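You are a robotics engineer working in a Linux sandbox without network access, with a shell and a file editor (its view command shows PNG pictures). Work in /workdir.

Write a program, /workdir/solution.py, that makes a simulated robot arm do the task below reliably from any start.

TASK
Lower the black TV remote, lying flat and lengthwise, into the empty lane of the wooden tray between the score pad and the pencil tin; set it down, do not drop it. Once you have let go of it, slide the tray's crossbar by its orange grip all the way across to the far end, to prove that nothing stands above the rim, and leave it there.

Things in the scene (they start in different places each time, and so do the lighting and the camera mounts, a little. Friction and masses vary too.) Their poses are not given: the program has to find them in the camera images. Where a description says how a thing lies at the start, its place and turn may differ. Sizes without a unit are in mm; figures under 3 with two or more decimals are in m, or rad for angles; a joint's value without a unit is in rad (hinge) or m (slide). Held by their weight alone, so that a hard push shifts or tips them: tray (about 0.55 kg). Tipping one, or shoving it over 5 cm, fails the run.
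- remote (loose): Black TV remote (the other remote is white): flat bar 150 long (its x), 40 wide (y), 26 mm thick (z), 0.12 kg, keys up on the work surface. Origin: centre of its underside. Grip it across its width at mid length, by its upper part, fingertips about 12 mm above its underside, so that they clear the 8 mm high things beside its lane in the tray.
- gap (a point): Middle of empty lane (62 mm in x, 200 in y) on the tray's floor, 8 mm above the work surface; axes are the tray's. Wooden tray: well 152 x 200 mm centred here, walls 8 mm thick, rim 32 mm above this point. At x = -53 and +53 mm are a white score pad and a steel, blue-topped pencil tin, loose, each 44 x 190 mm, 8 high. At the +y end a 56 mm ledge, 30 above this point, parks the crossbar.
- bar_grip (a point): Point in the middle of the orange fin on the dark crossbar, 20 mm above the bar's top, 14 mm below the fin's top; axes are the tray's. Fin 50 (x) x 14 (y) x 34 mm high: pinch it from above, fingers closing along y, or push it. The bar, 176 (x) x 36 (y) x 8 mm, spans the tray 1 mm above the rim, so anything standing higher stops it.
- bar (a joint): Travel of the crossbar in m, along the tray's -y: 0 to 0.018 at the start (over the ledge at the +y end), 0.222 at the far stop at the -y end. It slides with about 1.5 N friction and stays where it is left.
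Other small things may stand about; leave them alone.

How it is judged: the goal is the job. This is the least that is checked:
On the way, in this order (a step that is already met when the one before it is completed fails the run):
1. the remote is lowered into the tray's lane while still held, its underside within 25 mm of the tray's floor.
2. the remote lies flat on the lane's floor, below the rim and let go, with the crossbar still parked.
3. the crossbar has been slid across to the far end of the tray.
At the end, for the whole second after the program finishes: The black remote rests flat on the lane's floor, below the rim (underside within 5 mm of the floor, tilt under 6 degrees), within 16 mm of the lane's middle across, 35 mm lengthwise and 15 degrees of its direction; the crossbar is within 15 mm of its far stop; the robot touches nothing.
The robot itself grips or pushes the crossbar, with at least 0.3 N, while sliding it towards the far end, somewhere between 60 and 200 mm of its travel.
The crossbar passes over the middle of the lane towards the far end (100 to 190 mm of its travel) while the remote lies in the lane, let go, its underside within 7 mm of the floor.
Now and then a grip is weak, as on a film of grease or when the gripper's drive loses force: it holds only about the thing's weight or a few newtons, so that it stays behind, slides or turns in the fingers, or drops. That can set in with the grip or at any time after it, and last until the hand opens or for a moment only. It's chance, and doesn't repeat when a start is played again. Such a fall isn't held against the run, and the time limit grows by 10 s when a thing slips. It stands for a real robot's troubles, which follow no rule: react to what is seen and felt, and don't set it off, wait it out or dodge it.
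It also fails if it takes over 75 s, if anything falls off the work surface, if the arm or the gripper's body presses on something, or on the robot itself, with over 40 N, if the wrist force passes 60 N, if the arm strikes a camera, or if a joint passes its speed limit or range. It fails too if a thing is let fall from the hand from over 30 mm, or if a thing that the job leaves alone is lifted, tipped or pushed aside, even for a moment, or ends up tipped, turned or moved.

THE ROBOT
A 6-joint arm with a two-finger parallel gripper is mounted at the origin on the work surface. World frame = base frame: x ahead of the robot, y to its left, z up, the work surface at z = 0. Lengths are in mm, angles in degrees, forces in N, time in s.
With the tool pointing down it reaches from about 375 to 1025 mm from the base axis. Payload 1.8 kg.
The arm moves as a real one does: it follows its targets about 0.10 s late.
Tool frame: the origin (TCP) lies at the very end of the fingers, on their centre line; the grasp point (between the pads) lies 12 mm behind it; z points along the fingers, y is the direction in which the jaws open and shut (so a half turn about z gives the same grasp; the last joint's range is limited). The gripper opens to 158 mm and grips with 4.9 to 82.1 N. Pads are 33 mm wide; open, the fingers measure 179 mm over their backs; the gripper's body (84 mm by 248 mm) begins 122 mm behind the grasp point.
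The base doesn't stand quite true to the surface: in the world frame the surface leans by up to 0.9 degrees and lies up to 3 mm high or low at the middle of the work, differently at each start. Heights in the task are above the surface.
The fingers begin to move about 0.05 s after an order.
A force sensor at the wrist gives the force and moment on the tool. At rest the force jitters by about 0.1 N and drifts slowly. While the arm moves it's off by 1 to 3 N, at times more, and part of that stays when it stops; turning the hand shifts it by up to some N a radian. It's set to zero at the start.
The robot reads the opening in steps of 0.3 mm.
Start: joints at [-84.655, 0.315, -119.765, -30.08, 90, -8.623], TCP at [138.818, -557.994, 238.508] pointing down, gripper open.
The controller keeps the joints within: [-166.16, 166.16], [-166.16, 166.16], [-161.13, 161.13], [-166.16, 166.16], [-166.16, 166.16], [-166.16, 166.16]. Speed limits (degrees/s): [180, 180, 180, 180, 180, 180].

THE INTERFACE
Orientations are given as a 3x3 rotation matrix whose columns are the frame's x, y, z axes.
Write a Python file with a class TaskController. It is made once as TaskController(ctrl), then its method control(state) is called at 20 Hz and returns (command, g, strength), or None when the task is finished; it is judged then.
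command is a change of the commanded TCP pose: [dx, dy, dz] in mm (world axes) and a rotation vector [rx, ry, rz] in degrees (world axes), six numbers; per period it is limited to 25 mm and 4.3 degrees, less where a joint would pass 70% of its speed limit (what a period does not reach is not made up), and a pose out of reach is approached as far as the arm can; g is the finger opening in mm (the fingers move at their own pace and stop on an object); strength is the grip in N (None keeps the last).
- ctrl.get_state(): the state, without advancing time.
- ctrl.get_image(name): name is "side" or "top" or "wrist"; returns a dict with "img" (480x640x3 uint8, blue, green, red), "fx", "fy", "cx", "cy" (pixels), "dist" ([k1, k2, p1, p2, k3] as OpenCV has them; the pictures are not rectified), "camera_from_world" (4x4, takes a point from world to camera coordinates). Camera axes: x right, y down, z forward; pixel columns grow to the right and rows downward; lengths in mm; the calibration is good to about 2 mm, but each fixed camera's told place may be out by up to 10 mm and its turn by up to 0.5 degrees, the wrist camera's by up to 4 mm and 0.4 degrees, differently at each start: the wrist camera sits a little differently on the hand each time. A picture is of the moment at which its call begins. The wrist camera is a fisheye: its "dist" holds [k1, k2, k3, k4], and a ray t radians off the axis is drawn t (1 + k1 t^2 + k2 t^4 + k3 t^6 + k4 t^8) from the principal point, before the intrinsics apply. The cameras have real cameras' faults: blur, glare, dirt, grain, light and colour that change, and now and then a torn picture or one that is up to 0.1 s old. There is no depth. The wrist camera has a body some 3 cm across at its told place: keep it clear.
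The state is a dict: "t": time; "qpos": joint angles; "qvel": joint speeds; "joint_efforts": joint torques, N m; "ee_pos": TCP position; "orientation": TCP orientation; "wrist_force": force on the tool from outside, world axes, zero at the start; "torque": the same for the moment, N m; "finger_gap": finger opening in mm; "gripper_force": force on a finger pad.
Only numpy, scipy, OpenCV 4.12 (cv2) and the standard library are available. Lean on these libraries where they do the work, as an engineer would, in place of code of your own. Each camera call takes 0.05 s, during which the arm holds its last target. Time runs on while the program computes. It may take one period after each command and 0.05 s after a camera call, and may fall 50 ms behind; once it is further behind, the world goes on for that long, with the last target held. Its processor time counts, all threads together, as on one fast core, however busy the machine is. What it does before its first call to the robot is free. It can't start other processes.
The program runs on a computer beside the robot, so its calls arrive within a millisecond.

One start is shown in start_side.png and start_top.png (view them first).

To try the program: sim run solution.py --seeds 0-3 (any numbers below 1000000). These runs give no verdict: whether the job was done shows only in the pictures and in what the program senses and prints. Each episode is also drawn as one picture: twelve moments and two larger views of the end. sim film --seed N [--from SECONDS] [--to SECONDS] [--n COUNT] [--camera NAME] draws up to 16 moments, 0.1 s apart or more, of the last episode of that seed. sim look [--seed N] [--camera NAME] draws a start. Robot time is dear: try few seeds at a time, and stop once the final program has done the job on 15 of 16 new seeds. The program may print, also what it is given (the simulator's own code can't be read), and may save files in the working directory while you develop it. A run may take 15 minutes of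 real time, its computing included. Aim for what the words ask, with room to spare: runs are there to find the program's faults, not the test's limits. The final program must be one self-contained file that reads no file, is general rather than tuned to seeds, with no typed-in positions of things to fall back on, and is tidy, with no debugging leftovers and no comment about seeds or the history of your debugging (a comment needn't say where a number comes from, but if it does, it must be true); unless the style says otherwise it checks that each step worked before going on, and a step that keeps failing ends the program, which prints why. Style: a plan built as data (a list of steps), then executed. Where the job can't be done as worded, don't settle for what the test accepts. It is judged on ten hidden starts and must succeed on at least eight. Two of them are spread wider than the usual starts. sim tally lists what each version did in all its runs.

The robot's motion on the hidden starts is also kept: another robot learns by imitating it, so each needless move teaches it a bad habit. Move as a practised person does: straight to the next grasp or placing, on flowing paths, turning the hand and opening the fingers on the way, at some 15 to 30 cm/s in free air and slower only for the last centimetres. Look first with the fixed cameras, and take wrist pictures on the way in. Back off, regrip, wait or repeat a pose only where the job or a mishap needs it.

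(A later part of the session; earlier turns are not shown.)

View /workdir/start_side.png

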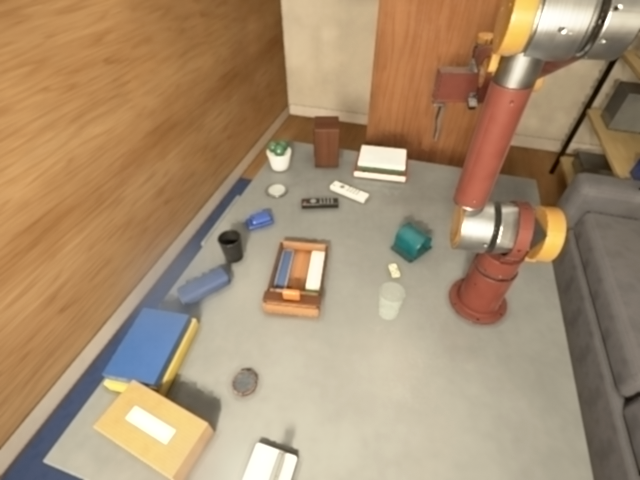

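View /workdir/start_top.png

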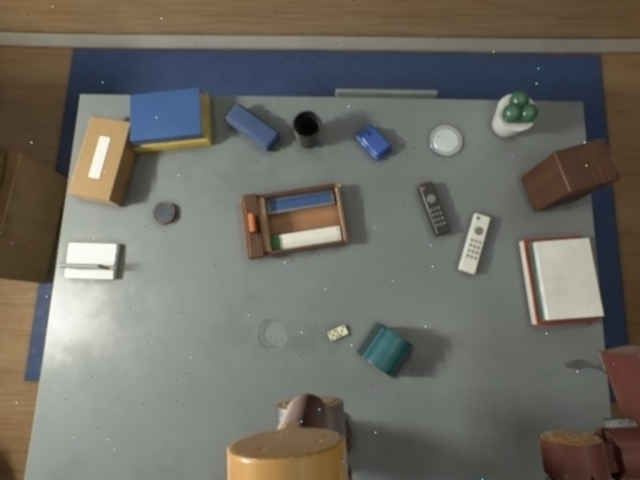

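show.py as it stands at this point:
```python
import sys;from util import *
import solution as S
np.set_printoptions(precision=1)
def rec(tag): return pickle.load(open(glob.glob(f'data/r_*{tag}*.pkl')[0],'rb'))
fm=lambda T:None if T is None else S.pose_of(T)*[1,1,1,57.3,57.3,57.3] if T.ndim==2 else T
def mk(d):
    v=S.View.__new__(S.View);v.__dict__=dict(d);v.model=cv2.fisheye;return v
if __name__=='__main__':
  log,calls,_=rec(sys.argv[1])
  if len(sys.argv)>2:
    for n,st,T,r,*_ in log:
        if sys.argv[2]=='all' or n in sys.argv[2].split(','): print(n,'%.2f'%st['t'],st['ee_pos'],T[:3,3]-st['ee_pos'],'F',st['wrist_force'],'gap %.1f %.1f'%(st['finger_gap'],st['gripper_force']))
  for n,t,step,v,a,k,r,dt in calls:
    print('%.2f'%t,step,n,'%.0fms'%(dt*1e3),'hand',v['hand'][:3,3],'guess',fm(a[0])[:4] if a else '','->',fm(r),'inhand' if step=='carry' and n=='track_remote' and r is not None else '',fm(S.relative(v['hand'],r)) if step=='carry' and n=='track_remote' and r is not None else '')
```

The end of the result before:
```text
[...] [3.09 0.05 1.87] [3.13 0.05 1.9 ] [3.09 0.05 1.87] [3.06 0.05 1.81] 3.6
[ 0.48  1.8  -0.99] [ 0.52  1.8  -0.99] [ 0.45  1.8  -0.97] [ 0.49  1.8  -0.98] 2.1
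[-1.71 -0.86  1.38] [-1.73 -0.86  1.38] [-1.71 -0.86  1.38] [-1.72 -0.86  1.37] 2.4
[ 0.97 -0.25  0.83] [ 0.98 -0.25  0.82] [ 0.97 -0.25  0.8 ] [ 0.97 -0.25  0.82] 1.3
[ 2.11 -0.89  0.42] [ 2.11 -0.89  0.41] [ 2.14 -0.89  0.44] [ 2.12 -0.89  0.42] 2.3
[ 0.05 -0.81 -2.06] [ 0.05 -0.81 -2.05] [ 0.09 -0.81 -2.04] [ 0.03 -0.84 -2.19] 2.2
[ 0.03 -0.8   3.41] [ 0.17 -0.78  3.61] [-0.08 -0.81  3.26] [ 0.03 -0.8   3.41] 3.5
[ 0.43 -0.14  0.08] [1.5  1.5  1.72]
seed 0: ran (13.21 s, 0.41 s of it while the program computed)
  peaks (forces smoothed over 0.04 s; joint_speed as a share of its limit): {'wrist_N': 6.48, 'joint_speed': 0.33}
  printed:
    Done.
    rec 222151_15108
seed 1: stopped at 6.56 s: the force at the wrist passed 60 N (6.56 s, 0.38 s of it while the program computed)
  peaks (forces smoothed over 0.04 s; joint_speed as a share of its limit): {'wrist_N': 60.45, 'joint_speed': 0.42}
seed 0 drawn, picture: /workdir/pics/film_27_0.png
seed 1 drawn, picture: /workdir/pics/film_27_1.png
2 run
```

```bash
cd /workdir; python3 show.py 15108 all
```

View /workdir/pics/film_27_1.png

View /workdir/pics/film_27_0.png

```text
reach remote 0.00 [ 138.7 -555.8  237.1] [ 0.2 -2.1  1.4] F [0. 0. 0.] gap 157.8 0.0
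reach remote 0.76 [ 138.7 -555.9  237.2] [ 0.8 -1.3  1.1] F [-0.1  0.   0.1] gap 157.8 0.0
reach remote 0.81 [ 138.6 -555.9  237.2] [2.2 0.3 0.7] F [-0.  -0.2  0.1] gap 151.5 0.0
reach remote 0.86 [ 138.6 -555.9  237.2] [ 4.9  3.3 -0.3] F [ 0.1 -0.6 -0.2] gap 139.4 0.0
reach remote 0.91 [ 138.6 -555.8  237.8] [ 9.   7.8 -2.2] F [-0.8 -0.3 -1. ] gap 125.3 0.0
reach remote 0.96 [ 139.8 -555.9  239.2] [13.2 14.2 -5.3] F [-1.8 -1.8  0.6] gap 110.6 0.0
reach remote 1.01 [ 142.9 -553.9  239.6] [16.8 19.9 -8. ] F [-0.8 -1.4  1.1] gap 95.9 0.0
reach remote 1.06 [ 147.5 -548.7  238. ] [20.  23.8 -8.9] F [-1.1 -0.9  0.9] gap 80.9 0.0
reach remote 1.11 [ 153.2 -541.2  234.9] [22.7 25.9 -8.6] F [-0.9 -0.6 -0. ] gap 70.0 0.0
reach remote 1.16 [ 160.4 -532.3  231.8] [24.2 27.  -8.3] F [-0.2 -0.3 -0.5] gap 66.0 0.0
reach remote 1.21 [ 168.4 -523.2  229.1] [24.9 27.8 -8.5] F [ 0.3  0.6 -0.5] gap 64.8 0.0
reach remote 1.26 [ 176.8 -513.8  226.6] [25.1 28.4 -8.8] F [-0.8 -0.2  0. ] gap 64.2 0.0
reach remote 1.31 [ 185.5 -504.   224.1] [25.  28.6 -9.1] F [-1.4  0.3 -0.3] gap 64.2 0.0
reach remote 1.36 [ 194.3 -494.1  221.3] [25.  28.6 -9.2] F [-0.1  1.5 -0.9] gap 63.9 0.0
reach remote 1.41 [ 202.9 -484.1  218.5] [24.9 28.6 -9.2] F [-0.2  0.8 -0.6] gap 63.9 0.0
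reach remote 1.46 [ 211.7 -474.1  215.7] [24.9 28.6 -9.3] F [-0.  -0.3 -0.8] gap 63.9 0.0
reach remote 1.51 [ 220.4 -464.2  213. ] [24.8 28.6 -9.4] F [ 0.7  0.4 -0.4] gap 63.9 0.0
reach remote 1.56 [ 229.1 -454.3  210.2] [24.8 28.7 -9.5] F [-0.8  0.4  0.2] gap 63.9 0.0
reach remote 1.61 [ 237.7 -444.4  207.4] [24.8 28.7 -9.5] F [0.  1.2 0.7] gap 63.9 0.0
reach remote 1.66 [ 246.4 -434.5  204.6] [24.7 28.8 -9.6] F [ 0.4 -0.2  0.7] gap 63.9 0.0
reach remote 1.71 [ 255.1 -424.6  201.9] [24.7 28.8 -9.6] F [ 0.6  0.3 -0.2] gap 63.9 0.0
reach remote 1.76 [ 263.8 -414.7  199.1] [24.7 28.9 -9.7] F [-0.2  0.3 -0.7] gap 63.9 0.0
reach remote 1.81 [ 272.5 -404.7  196.3] [24.7 28.9 -9.7] F [-0.3  0.6 -0.7] gap 63.9 0.0
reach remote 1.86 [ 281.2 -394.8  193.5] [24.6 29.  -9.8] F [ 0.8 -1.1 -0.3] gap 63.9 0.0
reach remote 1.91 [ 289.8 -384.9  190.7] [24.6 29.  -9.8] F [ 0.5 -0.5  0.1] gap 63.9 0.0
reach remote 1.96 [ 298.5 -375.   187.9] [24.6 29.1 -9.9] F [ 0.9 -1.  -0.2] gap 63.9 0.0
reach remote 2.01 [ 307.2 -365.1  185.1] [24.5 29.1 -9.9] F [ 0.7 -0.6  0. ] gap 63.9 0.0
reach remote 2.06 [ 315.8 -355.1  182.5] [ 24.6  29.1 -10.2] F [ 0.3 -0.  -0.3] gap 63.9 0.0
reach remote 2.11 [ 324.6 -345.3  180.5] [ 24.5  29.3 -11. ] F [-0.1  0.2 -0.1] gap 63.9 0.0
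reach remote 2.16 [ 333.7 -335.8  179. ] [ 24.1  29.7 -12.4] F [-0.8  0.2 -0. ] gap 63.9 0.0
reach remote 2.21 [ 342.7 -326.3  176.9] [ 23.7  30.2 -13.1] F [-1.1 -0.4  0.6] gap 63.9 0.0
reach remote 2.26 [ 351.3 -316.4  174.2] [ 23.7  30.2 -13.2] F [0.5 0.3 0.8] gap 63.9 0.0
reach remote 2.31 [ 360.  -306.2  171.2] [ 23.7  30.  -13.1] F [-0.1  0.9  0.8] gap 63.9 0.0
reach remote 2.36 [ 368.7 -296.3  168.4] [ 23.7  30.  -13.1] F [-0.4  0.3 -0.4] gap 63.9 0.0
reach remote 2.41 [ 377.4 -286.4  165.6] [ 23.6  30.1 -13.2] F [ 0.8 -0.1 -0.3] gap 63.9 0.0
reach remote 2.46 [ 386.2 -276.5  162.8] [ 23.5  30.2 -13.2] F [-0.   0.  -0.5] gap 63.9 0.0
reach remote 2.51 [ 394.9 -266.5  160. ] [ 23.4  30.2 -13.3] F [-0.7 -0.8 -0.8] gap 63.9 0.0
reach remote 2.56 [ 403.6 -256.6  157.1] [ 23.3  30.2 -13.2] F [ 0.2 -0.3  0.8] gap 63.9 0.0
reach remote 2.61 [ 411.9 -246.3  153.9] [ 23.7  29.8 -12.8] F [ 0.3 -0.7  0.1] gap 63.9 0.0
reach remote 2.66 [ 419.6 -235.4  149.9] [ 24.7  28.9 -11.6] F [ 0.5 -0.1  0.2] gap 63.9 0.0
reach remote 2.71 [ 426.9 -224.4  145.6] [ 26.1  27.9 -10.2] F [-0.5  0.9 -1.3] gap 63.9 0.0
reach remote 2.76 [ 434.9 -214.   142.1] [26.7 27.4 -9.6] F [ 0.8  1.4 -1.7] gap 63.9 0.0
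reach remote 2.81 [ 443.7 -204.3  139.5] [26.5 27.7 -9.8] F [ 0.4 -0.1 -0.4] gap 63.9 0.0
reach remote 2.86 [ 452.8 -194.6  137. ] [ 26.2  28.  -10.2] F [ 0.3 -0.6  0.5] gap 63.9 0.0
reach remote 2.91 [ 461.4 -184.8  134.2] [ 26.1  28.  -10.2] F [ 0.7 -0.7 -0.2] gap 63.9 0.0
reach remote 2.96 [ 470.  -174.8  131.3] [ 25.7  27.5 -10. ] F [-0.1  0.   0.4] gap 63.9 0.0
reach remote 3.01 [ 478.6 -164.9  128.5] [ 27.8  29.9 -12.3] F [-0.9 -1.3  0.3] gap 63.9 0.0
reach remote 3.06 [ 487.2 -155.3  125.7] [ 24.8  26.7 -14.9] F [-0.4 -0.6  1.2] gap 63.9 0.0
reach remote 3.16 [ 502.3 -137.3  119.3] [ 14.2  15.4 -18.2] F [ 1.1  2.6 -1.1] gap 63.9 0.0
reach remote 3.21 [ 506.8 -133.6  116.4] [ 10.   14.4 -21.3] F [-1.9 -2.8  1.1] gap 63.9 0.0
reach remote 3.26 [ 513.6 -127.1  111.7] [  2.3   9.2 -22.1] F [3.7 1.5 2.3] gap 63.9 0.0
reach remote 3.31 [ 515.7 -122.4  104.4] [ -0.6   5.  -23.8] F [ 1.5  0.8 -0.8] gap 63.9 0.0
reach remote 3.36 [ 516.7 -120.2   97.9] [ -1.7   2.9 -23.8] F [-0.  -0.1 -1.8] gap 63.9 0.0
reach remote 3.46 [ 517.6 -118.7   87.1] [ -2.6   1.3 -22.7] F [-0.2  0.  -1.2] gap 63.9 0.0
reach remote 3.51 [ 517.8 -118.3   82.8] [ -2.7   0.9 -24.9] F [-0.7  0.5 -0.1] gap 63.9 0.0
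reach remote 3.56 [ 520.2 -118.6   77.6] [ -5.    1.3 -26.4] F [ 2.1 -0.3  1.9] gap 63.9 0.0
reach remote 3.61 [ 519.7 -119.4   69.9] [ -4.5   2.1 -28.4] F [ 0.3 -0.8 -1. ] gap 63.9 0.0
reach remote 3.66 [ 518.8 -118.6   61.8] [ -3.6   1.3 -26.9] F [-1.  -0.2 -1.1] gap 63.9 0.0
reach remote 3.76 [ 517.4 -119.    47.5] [ -2.2   1.6 -22. ] F [-0.6 -1.8 -2. ] gap 63.9 0.0
reach remote 3.81 [ 518.4 -118.2   43.4] [ -3.3   0.8 -22.7] F [-0.6  0.3  0.2] gap 63.9 0.0
reach remote 3.86 [ 521.1 -118.5   38.5] [ -6.    1.2 -20.4] F [2.5 1.2 2.1] gap 63.9 0.0
reach remote 3.91 [ 519.8 -119.9   31.1] [ -4.7   2.6 -13.9] F [ 1.  -2.  -1.3] gap 63.9 0.0
reach remote 3.96 [ 518.1 -118.2   24.8] [-3.   0.8 -7.6] F [-0.2  0.6 -2.3] gap 63.9 0.0
reach remote 4.01 [ 517.5 -117.3   21.6] [-2.4 -0.1 -4.4] F [ 0.3  1.9 -1.4] gap 63.9 0.0
reach remote 4.06 [ 517.3 -118.5   20.4] [-2.3  1.2 -3.2] F [-0.1 -1.3 -0.3] gap 63.9 0.0
reach remote 4.11 [ 517.8 -118.    20.1] [-2.8  0.7 -2.9] F [ 0.7 -0.1  0.1] gap 63.9 0.0
grip 4.16 [ 517.8 -117.5   19.9] [-2.7  0.2 -2.7] F [0.7 0.3 0.2] gap 63.9 0.0
grip 4.21 [ 517.2 -118.2   19.5] [-2.1  0.8 -2.3] F [ 0.3 -1.   0. ] gap 63.9 0.0
grip 4.26 [ 516.9 -117.7   19.1] [-1.8  0.3 -1.9] F [ 0.7 -0.5  0.1] gap 57.6 0.0
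grip 4.31 [ 516.6 -117.2   18.7] [-1.5 -0.2 -1.5] F [ 0.6  0.6 -0.4] gap 45.5 0.0
grip 4.36 [ 516.3 -117.5   18.5] [-1.2  0.1 -1.3] F [-0.7  0.5  3.1] gap 39.7 30.0
carry 4.41 [ 516.3 -117.5   18.5] [-1.2  0.2 -1.2] F [-0.6  0.3  3.7] gap 39.7 30.0
carry 4.46 [ 516.4 -117.5   18.5] [-1.3  0.2 -0.2] F [-1.4  0.6  5.3] gap 39.7 30.0
carry 4.51 [ 516.4 -117.5   18.5] [-1.3  0.2  2.2] F [-0.6  0.1  4. ] gap 39.7 30.0
carry 4.56 [ 516.4 -117.5   18.5] [-1.3  0.2  6.7] F [-0.7  0.5  4.5] gap 39.7 30.0
carry 4.61 [ 516.1 -117.4   18.5] [-1.   0.  13.4] F [ 1.9 -0.4 -1.1] gap 39.7 30.0
carry 4.66 [ 513.7 -116.7   19.3] [ 1.4 -0.6 21.4] F [ 0.2 -0.8 -3.8] gap 39.7 30.0
carry 4.71 [ 511.8 -115.6   22.8] [ 3.3 -1.6 28.5] F [-0.7 -0.1 -4.1] gap 39.7 30.0
carry 4.76 [ 511.4 -115.4   29.6] [ 3.7 -1.  33.3] F [ 0.7 -0.4 -2.7] gap 39.7 30.0
carry 4.81 [ 510.3 -115.3   38. ] [ 5.3  3.  42.7] F [ 0.  -1.5 -2.5] gap 39.7 30.0
carry 4.86 [ 508.8 -114.3   47.5] [ 7.4  7.1 44.2] F [ 0.8 -0.8 -4. ] gap 39.7 30.0
carry 4.96 [ 512.9 -111.4   73. ] [ 4.6 16.  31.9] F [2.4 1.1 3.5] gap 39.7 30.0
carry 5.01 [ 513.2 -110.5   81.2] [ 5.5 25.5 29.9] F [ 3.3 -4.5 -1.3] gap 39.7 30.0
carry 5.06 [ 510.4 -104.3   89. ] [ 9.7 31.4 26.2] F [-3.1 -5.9 -4.6] gap 39.7 30.0
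carry 5.11 [513.  -91.9  98.8] [ 8.6 32.1 18.4] F [-0.8  2.3 -1.6] gap 39.7 30.0
carry 5.16 [516.  -83.  107.2] [ 7.  36.5 10.7] F [-0.5 -2.1 -0.3] gap 39.7 30.0
carry 5.21 [518.  -72.2 111.9] [ 6.6 39.2  6.1] F [ 1.2 -4.1 -0. ] gap 39.7 30.0
carry 5.26 [518.9 -57.8 113.6] [ 7.2 38.2  4.4] F [ 1.1 -0.1 -0.2] gap 39.7 30.0
carry 5.31 [519.2 -44.6 113.6] [ 8.4 38.5  4.4] F [ 0.6 -1.1 -2.3] gap 39.7 30.0
carry 5.36 [519.9 -31.6 113.3] [ 9.2 38.9  4.7] F [ 0.4 -0.6 -1.9] gap 39.7 30.0
carry 5.41 [521.1 -18.  113.8] [ 9.5 38.7  4.2] F [-0.7  0.9 -3.6] gap 39.7 30.0
carry 5.46 [523.2  -4.7 115.1] [ 8.9 38.8  2.9] F [-0.5 -0.3 -1.1] gap 39.7 30.0
carry 5.51 [525.6   8.3 116.3] [ 8.1 39.1  1.7] F [ 0.4 -1.4 -0.3] gap 39.7 30.0
carry 5.56 [527.3  21.6 116.5] [ 7.9 39.3  1.5] F [ 1.1 -0.3 -0.1] gap 39.7 30.0
carry 5.61 [528.6  35.1 116.4] [ 8.1 39.3  1.6] F [ 0.7  0.2 -1.3] gap 39.7 30.0
carry 5.66 [529.9  48.3 116.2] [ 8.3 39.4  1.8] F [ 1.   0.1 -1.4] gap 39.7 30.0
carry 5.71 [531.4  61.6 116.2] [ 9.  45.5  1.8] F [ 1.1 -1.6 -0.7] gap 39.7 30.0
carry 5.76 [533.1  74.9 116.3] [ 8.6 43.6  1. ] F [ 0.6 -2.6 -1.2] gap 39.7 30.0
carry 5.86 [536.  102.9 116.4] [ 7.2 29.  -2.8] F [ 0.5  5.  -1.2] gap 39.7 30.0
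carry 5.91 [537.3 108.2 116.1] [ 6.5 29.8 -6.6] F [ 0.7 -5.5 -0.3] gap 39.7 30.0
carry 5.96 [538.4 119.4 114.3] [ 5.7 22.4 -9.9] F [ 3.2 -1.   0.5] gap 39.7 30.0
carry 6.01 [537.7 131.3 110.5] [  6.6  13.2 -15. ] F [0.5 5.4 0.1] gap 39.7 30.0
carry 6.06 [537.8 136.1 105.5] [  6.6   8.8 -16.5] F [ 0.5  0.7 -1.1] gap 39.7 30.0
carry 6.16 [538.1 142.6  94.3] [  6.2   2.2 -15.1] F [-0.6  1.4 -3.3] gap 39.7 30.0
carry 6.21 [540.1 143.4  91. ] [  4.2   1.  -18.3] F [-2.3 -1.  -1.7] gap 39.7 30.0
carry 6.26 [545.3 144.5  87.8] [ -1.2  -0.4 -21.7] F [2.3 0.3 1.5] gap 39.7 30.0
carry 6.31 [546.8 143.9  81.4] [ -2.7  -0.1 -25.1] F [ 1.6 -1.5  0.1] gap 39.7 30.0
carry 6.36 [545.1 143.9  72.9] [ -1.   -0.1 -23.1] F [ 0.2 -1.1 -1.9] gap 39.7 30.0
set down 6.46 [542.3 143.3  57.6] [  1.8   0.3 -17.1] F [-0.2 -1.5 -4.8] gap 39.7 30.0
set down 6.51 [543.  143.6  53.6] [  1.   -0.4 -17.9] F [-1.9 -1.9 -1.5] gap 39.7 30.0
set down 6.56 [545.7 145.2  49.1] [ -1.8  -2.4 -16.5] F [1.2 0.9 0.4] gap 39.7 30.0
set down 6.61 [545.5 143.5  42.2] [ -1.5  -0.9 -11.2] F [ 1.6 -1.3 -1.9] gap 39.7 30.0
set down 6.66 [543.2 143.1  35.7] [ 0.8 -0.6 -5.8] F [ 1.5 -1.7 -3.7] gap 39.7 30.0
set down 6.71 [541.9 144.5  31.9] [ 2.1 -1.9 -3.1] F [ 0.   1.1 -3.2] gap 39.7 30.0
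set down 6.76 [542.7 143.9  30.6] [ 1.3 -1.3 -2.9] F [ 0.2 -0.4 -2.1] gap 39.7 30.0
set down 6.81 [544.2 143.3  30.3] [-0.3 -0.8 -3.7] F [ 1.7 -2.  -1.5] gap 39.7 30.0
set down 6.86 [544.7 144.3  29.7] [-0.8 -1.8 -4.2] F [ 1.   0.1 -0.8] gap 39.7 30.0
release 6.91 [544.7 144.5  28.7] [0. 0. 0.] F [-4.6 -0.3 10.2] gap 39.7 30.0
release 6.96 [545.9 143.9  28.7] [-1.2  0.6 -0.1] F [-1. -1.  8.] gap 39.7 30.0
release 7.01 [545.2 143.9  28.1] [-0.5  0.6  0.5] F [ 1.1 -0.8  0.6] gap 45.8 0.0
reach fin 7.06 [544.4 144.2  27.7] [0.3 0.2 1.1] F [-0.4 -0.  -0.5] gap 49.8 0.0
reach fin 7.11 [545.4 144.2  28.3] [-0.7  0.3  1.6] F [1.1 0.3 0.4] gap 51.3 0.0
reach fin 7.16 [545.5 143.8  28.4] [-0.8  0.7  4.3] F [ 1.6 -0.6  1.6] gap 51.8 0.0
reach fin 7.21 [543.7 144.1  27.3] [ 1.   0.4 10.3] F [ 1.   0.4 -0.5] gap 51.8 0.0
reach fin 7.26 [541.4 143.6  27.2] [ 3.3  0.9 17.5] F [-0.2 -0.3 -2.4] gap 51.8 0.0
reach fin 7.31 [540.8 143.3  30.1] [ 4.   1.3 23.6] F [ 1.2 -0.5 -1.9] gap 52.1 0.0
reach fin 7.36 [540.7 143.6  35.7] [ 4.3  1.8 28. ] F [ 0.8 -0.5 -1.2] gap 52.1 0.0
reach fin 7.41 [541.1 143.7  43.4] [ 4.7  3.8 30.7] F [ 0.1  0.4 -0.8] gap 52.1 0.0
reach fin 7.46 [541.8 143.5  52.6] [ 5.3  7.9 31. ] F [ 0.3  0.2 -0.5] gap 52.1 0.0
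reach fin 7.51 [543.  144.   62.7] [ 6.2 13.4 28.9] F [ 0.1 -1.4 -0.6] gap 52.1 0.0
reach fin 7.56 [544.7 146.2  73. ] [ 7.3 19.1 24.6] F [ 0.9 -1.4 -0.1] gap 45.5 0.0
reach fin 7.61 [546.9 150.6  82.7] [ 8.5 24.7 18.6] F [ 0.2 -1.5  0.3] gap 33.4 0.0
reach fin 7.66 [549.8 156.7  90.9] [ 9.6 30.1 12.3] F [-0.1 -2.   1.2] gap 22.5 0.0
reach fin 7.71 [553.2 164.8  96.9] [10.6 34.4  6.8] F [ 0.2 -1.   1.4] gap 18.1 0.0
reach fin 7.76 [556.6 174.7 100.9] [11.6 37.2  2.8] F [ 0.5 -0.5  0.4] gap 16.7 0.0
reach fin 7.81 [560.7 185.7 104.4] [11.9 38.9 -0.7] F [ 0.3 -1.3  0.5] gap 16.4 0.0
reach fin 7.86 [566.  198.5 106.4] [11.2 38.9 -2.8] F [2.  0.1 2.3] gap 16.1 0.0
reach fin 7.91 [570.1 210.6 106.6] [11.4 39.5 -2.9] F [0.5 0.5 1.4] gap 16.1 0.0
reach fin 7.96 [573.9 223.1 106. ] [12.  39.5 -2.3] F [ 0.6 -0.2 -0.3] gap 16.1 0.0
reach fin 8.01 [577.9 235.8 105.6] [12.1 38.4 -1.9] F [ 0.1 -1.1 -0.6] gap 16.1 0.0
reach fin 8.06 [582.3 248.4 105.5] [12.7 40.2 -1.8] F [ 0.8  0.2 -0.7] gap 16.1 0.0
reach fin 8.11 [586.7 260.6 105.4] [10.8 35.3 -1.8] F [ 0.4 -0.9  0.7] gap 16.1 0.0
reach fin 8.21 [593.8 282.8 105.5] [ 6.2 20.  -2.3] F [0.1 3.5 0.8] gap 16.1 0.0
reach fin 8.26 [595.8 287.6 105.1] [ 4.9 17.5 -4. ] F [ 0.9 -1.7  0.4] gap 16.1 0.0
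reach fin 8.31 [598.3 293.7 104.4] [ 2.7 12.3 -7.4] F [ 1.7 -1.  -0.1] gap 16.1 0.0
reach fin 8.36 [599.8 300.1 103.5] [  1.3   6.  -16.2] F [0.8 0.2 1.1] gap 16.1 0.0
reach fin 8.41 [600.6 303.5 101. ] [  0.6   2.6 -21. ] F [0.8 1.1 2.6] gap 16.1 0.0
reach fin 8.51 [598.9 303.6  87.4] [  2.2   2.6 -16.5] F [-0.6 -0.  -3. ] gap 16.1 0.0
reach fin 8.56 [600.  304.5  83.1] [  1.1   1.7 -15.7] F [-0.4 -1.3 -1. ] gap 16.1 0.0
reach fin 8.61 [603.8 306.4  80. ] [ -2.7  -0.3 -14.1] F [ 2.1 -0.   1.9] gap 16.1 0.0
slide bar 8.66 [604.1 306.2  73.8] [-3.  -0.2 -8.2] F [ 2.4 -1.2 -0.2] gap 16.1 0.0
slide bar 8.71 [601.2 304.8  67.1] [-0.6 -0.1 -1.4] F [ 0.6 -1.9 -1.6] gap 16.1 0.0
slide bar 8.76 [599.2 304.6  63.7] [ 0.3 -2.9  1.9] F [ 0.6 -0.2 -2.6] gap 16.1 0.0
slide bar 8.81 [599.5 304.9  64.1] [-1.8 -8.3  1.6] F [ 0.7 -0.  -1.1] gap 16.1 0.0
slide bar 8.86 [600.6 305.   65.3] [ -5.3 -15.3   0.4] F [2.2 0.  1.5] gap 16.1 0.0
slide bar 8.91 [598.5 303.7  64.3] [ -5.9 -21.8   1.4] F [2.  1.7 0.8] gap 16.1 0.0
slide bar 8.96 [594.2 298.5  62.5] [ -4.4 -24.7   3.1] F [-0.2  0.7 -1. ] gap 16.1 0.0
slide bar 9.01 [591.2 291.9  62.2] [ -4.3 -26.1   3.4] F [ 1.4  2.7 -1.7] gap 16.1 1.0
slide bar 9.06 [589.  283.8  62.9] [ -4.9 -26.1   2.8] F [ 0.2  1.1 -1.6] gap 16.1 0.9
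slide bar 9.11 [586.6 275.7  63.6] [ -5.4 -25.9   2.1] F [ 0.2  1.5 -1.4] gap 16.1 0.9
slide bar 9.16 [584.2 267.3  64. ] [ -5.8 -25.5   1.6] F [ 1.6  1.4 -1.3] gap 16.1 0.9
slide bar 9.21 [581.6 259.1  64.3] [ -6.  -25.4   1.4] F [ 0.5  0.5 -2.4] gap 16.1 0.9
slide bar 9.26 [578.9 251.   64.4] [ -6.1 -25.3   1.3] F [ 1.4  1.3 -1.5] gap 16.1 0.9
slide bar 9.31 [576.2 242.9  64.5] [ -6.2 -25.2   1.2] F [ 1.1  0.8 -2.1] gap 16.1 0.9
slide bar 9.36 [573.5 234.7  64.7] [ -6.4 -25.1   1. ] F [ 1.3  2.1 -1.7] gap 16.1 0.9
slide bar 9.41 [571.  226.4  64.9] [ -6.6 -24.7   0.7] F [ 0.7  1.4 -0.5] gap 16.1 0.9
slide bar 9.46 [568.5 218.   65.2] [ -7.  -24.4   0.5] F [ 1.1  1.  -1.2] gap 16.1 0.9
slide bar 9.51 [566.  209.7  65.5] [ -7.3 -24.    0.2] F [ 0.7  1.6 -1.8] gap 16.1 0.9
slide bar 9.56 [563.4 201.3  65.7] [ -7.5 -23.7   0. ] F [ 1.7  1.4 -1.7] gap 16.1 0.9
slide bar 9.61 [560.8 193.   65.8] [ -7.7 -23.5  -0.1] F [ 2.5  1.  -0.4] gap 16.1 0.9
slide bar 9.66 [558.1 184.8  65.9] [ -7.9 -23.2  -0.2] F [ 2.   0.6 -1.2] gap 16.1 0.9
slide bar 9.71 [555.3 176.6  65.9] [ -8.  -23.1  -0.3] F [ 1.1  1.4 -2.1] gap 16.1 0.9
slide bar 9.76 [552.6 168.3  66. ] [ -8.  -22.8  -0.3] F [ 1.7  1.3 -1.5] gap 16.1 0.9
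slide bar 9.81 [549.8 160.1  66. ] [ -8.1 -22.6  -0.3] F [ 1.1  1.1 -1.8] gap 16.1 0.9
slide bar 9.86 [547. 152.  66.] [ -8.1 -22.5  -0.3] F [ 0.8  1.1 -1.8] gap 16.1 0.9
slide bar 9.91 [544.2 143.9  66. ] [ -8.2 -22.4  -0.4] F [ 1.1  1.9 -2.3] gap 16.1 0.9
slide bar 9.96 [541.5 135.8  66. ] [ -8.2 -22.4  -0.4] F [ 0.8  1.5 -2.3] gap 16.1 0.9
slide bar 10.01 [538.6 127.8  66. ] [ -8.  -21.9  -0.3] F [ 0.9  2.1 -2.6] gap 16.1 0.9
slide bar 10.06 [535.8 119.7  66. ] [ -7.4 -20.2  -0.3] F [ 1.8  2.3 -1.7] gap 16.1 0.9
slide bar 10.11 [533.  111.8  66. ] [ -6.2 -16.9  -0.3] F [ 1.5  0.6 -2. ] gap 16.1 0.9
slide bar 10.16 [530.4 104.5  65.9] [ -4.7 -12.6  -0.2] F [ 0.7  1.2 -2.4] gap 16.1 0.8
slide bar 10.21 [528.3  98.6  65.8] [-3.2 -8.5 -0.2] F [ 0.3  0.5 -1.8] gap 16.1 0.8
slide bar 10.26 [526.8  94.4  65.8] [-2.1 -5.3 -0.2] F [ 0.2  0.4 -1.9] gap 16.1 0.8
slide bar 10.31 [525.9  91.6  65.9] [-1.5 -3.5 -0.2] F [ 0.9  0.  -1.5] gap 16.1 0.8
slide bar 10.36 [525.3  89.9  65.9] [-1.3 -2.9 -0.2] F [ 1.1  0.4 -1.5] gap 16.1 0.8
slide bar 10.41 [524.9  88.7  65.9] [-1.3 -2.8 -0.2] F [ 0.7  1.3 -1.4] gap 16.1 0.8
slide bar 10.46 [524.5  87.8  65.9] [-1.3 -2.8 -0.2] F [ 1.1  1.3 -1.4] gap 16.1 0.8
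slide bar 10.51 [524.2  86.8  65.9] [-1.3 -2.9 -0.2] F [ 1.2  1.2 -1.1] gap 16.1 0.8
slide bar 10.56 [523.8  85.8  65.9] [-1.3 -3.  -0.2] F [ 1.3  1.3 -1.1] gap 16.1 0.8
slide bar 10.61 [523.5  84.8  65.9] [-1.4 -3.  -0.2] F [ 1.4  0.8 -1.4] gap 16.1 0.8
slide bar 10.66 [523.1  83.8  65.9] [-1.3 -3.  -0.2] F [ 2.   0.7 -1.2] gap 16.1 0.8
slide bar 10.71 [522.7  82.7  65.9] [-1.2 -2.7 -0.2] F [ 1.7  0.8 -1.3] gap 16.1 0.8
slide bar 10.76 [522.3  81.6  65.8] [-0.9 -1.8 -0.2] F [ 1.4  0.6 -1.2] gap 16.1 0.8
slide bar 10.81 [522.   80.7  65.8] [-0.6 -0.9 -0.1] F [ 1.5  0.5 -1.3] gap 16.1 0.8
slide bar 10.86 [521.8  80.   65.8] [-0.4 -0.2 -0.1] F [ 1.7  0.6 -1.4] gap 16.1 0.7
slide bar 10.91 [521.7  79.7  65.8] [-0.3  0.  -0.2] F [ 2.1  0.8 -1.4] gap 16.1 0.7
withdraw 10.96 [521.6  79.7  65.8] [-0.1  0.4 -0.2] F [ 1.8  0.9 -1.5] gap 16.1 0.8
withdraw 11.01 [521.6  79.6  65.8] [ 0.4  2.  -0.1] F [ 1.7  1.  -1.3] gap 16.1 0.7
withdraw 11.06 [521.6  79.6  65.8] [1.4 4.9 0. ] F [ 1.9  0.7 -1.3] gap 16.1 0.7
withdraw 11.11 [521.6  79.6  65.8] [2.5 7.7 1.2] F [ 1.5  1.  -1.3] gap 16.1 0.7
withdraw 11.16 [521.7  79.6  65.9] [3.  9.3 4.2] F [ 1.4 -0.2 -0.9] gap 16.1 0.5
withdraw 11.21 [521.9  80.9  66.1] [2.9 8.3 9.2] F [-0.4 -0.8 -1. ] gap 16.1 0.0
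withdraw 11.26 [522.6  83.5  67.2] [ 2.1  5.7 15.4] F [ 1.2  0.2 -1. ] gap 16.1 0.0
withdraw 11.31 [522.4  84.5  69.9] [ 2.3  4.7 21.4] F [ 0.6 -1.1 -1.6] gap 16.1 0.0
withdraw 11.36 [522.5  85.5  75.1] [ 2.3  3.8 25.5] F [ 0.6 -0.5 -1.6] gap 16.1 0.0
withdraw 11.41 [522.9  85.9  82.6] [ 1.8  3.3 26.6] F [ 1.1 -1.1 -2. ] gap 16.1 0.0
withdraw 11.46 [523.6  86.   91.5] [ 1.1  3.2 24.9] F [ 1.3 -1.  -1.1] gap 16.1 0.0
withdraw 11.51 [524.3  86.2 100.8] [ 0.4  3.  20.7] F [ 1.  -0.5 -0.9] gap 16.1 0.0
withdraw 11.56 [525.1  86.4 109.6] [-0.3  2.9 14.8] F [ 0.3 -0.6  1.2] gap 16.1 0.0
withdraw 11.61 [525.7  86.4 116.9] [-1.   2.8  8.6] F [ 0.4 -0.8  1.5] gap 16.1 0.0
withdraw 11.66 [526.1  86.4 122.1] [-1.4  2.8  3.6] F [ 1.1 -0.9  2.1] gap 16.1 0.0
withdraw 11.71 [525.9  86.5 124.8] [-1.2  2.7  0.9] F [ 0.9 -0.6  1.6] gap 16.1 0.0
withdraw 11.76 [525.3  86.8 125.5] [-0.5  2.4  0.2] F [ 1.  -0.6  0.8] gap 16.1 0.0
withdraw 11.81 [524.4  87.1 125.1] [0.3 2.1 0.6] F [ 0.6 -0.7  0.1] gap 16.1 0.0
withdraw 11.86 [523.7  87.5 124.6] [1.  1.7 1.1] F [ 0.6 -0.4 -0.2] gap 16.1 0.0
0.00  wrist_camera_shift 8ms hand [ 138.7 -555.8  237.1] guess  -> [ 0.8  1.  -0.4]  
3.06 reach remote track_remote 12ms hand [ 487.2 -155.3  125.7] guess [ 521.2 -118.     0.   -89. ] -> [ 515.1 -117.3    4.3  -88.3    0.    -0. ]  
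3.36 reach remote track_remote 8ms hand [ 516.7 -120.2   97.9] guess [ 515.1 -117.3    4.3  -88.3] -> [ 515.2 -117.3    4.   -88.5    0.    -0. ]  
3.66 reach remote track_remote 12ms hand [ 518.8 -118.6   61.8] guess [ 515.1 -117.3    4.2  -88.4] -> [ 515.1 -117.5    4.2  -88.6    0.     0. ]  
4.86 carry track_remote 8ms hand [ 508.8 -114.3   47.5] guess [ 508.6 -114.    33.1  -88.7] -> [ 508.3 -114.5   32.8  -88.6    0.4   -0.7] inhand [  0.3  -0.3 -14.7   0.1   0.    0. ]
5.76 carry track_remote 8ms hand [533.1  74.9 116.3] guess [ 532.6   74.7  101.6 -105.2] -> [ 532.7   74.9  101.1 -104.9   -0.1   -0.1] inhand [  0.1  -0.4 -15.2   0.4   0.   -0. ]
5.76 carry track_tray 12ms hand [533.1  74.9 116.3] guess [544.9 146.4   8.  -21. ] -> [544.1 145.   11.8 -19.4   0.    0. ]  
6.06 carry track_remote 12ms hand [537.8 136.1 105.5] guess [ 537.3  136.1   90.4 -109.1] -> [ 537.2  136.    90.6 -109.1   -0.2   -0.4] inhand [  0.3  -0.4 -14.9   0.4   0.   -0. ]
6.06 carry track_tray 4ms hand [537.8 136.1 105.5] guess [544.1 145.   11.8 -19.4] -> [543.2 142.5  11.8 -19.4   0.    0. ]  
6.36 carry track_remote 12ms hand [545.1 143.9  72.9] guess [ 544.6  143.8   58.  -109.4] -> [ 544.6  143.9   57.9 -109.4    0.     0.1] inhand [  0.2  -0.4 -15.    0.4   0.   -0. ]
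6.36 carry track_tray 4ms hand [545.1 143.9  72.9] guess [543.6 143.7  11.8 -19.4] -> [543.5 142.5  11.7 -19.6   0.    0. ]  
8.11 reach fin track_tray 8ms hand [586.7 260.6 105.4] guess [543.5 142.5  13.7 -19.4] -> [543.2 142.4  11.6 -19.5   0.    0. ]  
8.11 reach fin track_remote 8ms hand [586.7 260.6 105.4] guess [ 544.3  144.4   13.7 -109.3] -> [ 545.7  144.5    9.3 -109.6    0.1    0.1]  
8.41 reach fin track_tray 8ms hand [600.6 303.5 101. ] guess [543.5 142.5  13.7 -19.4] -> [543.1 143.7  11.8 -19.5   0.    0. ]  
8.41 reach fin track_remote 8ms hand [600.6 303.5 101. ] guess [ 544.3  144.4   13.7 -109.3] -> [ 545.   143.8    9.9 -109.8    0.1    0.1]
```

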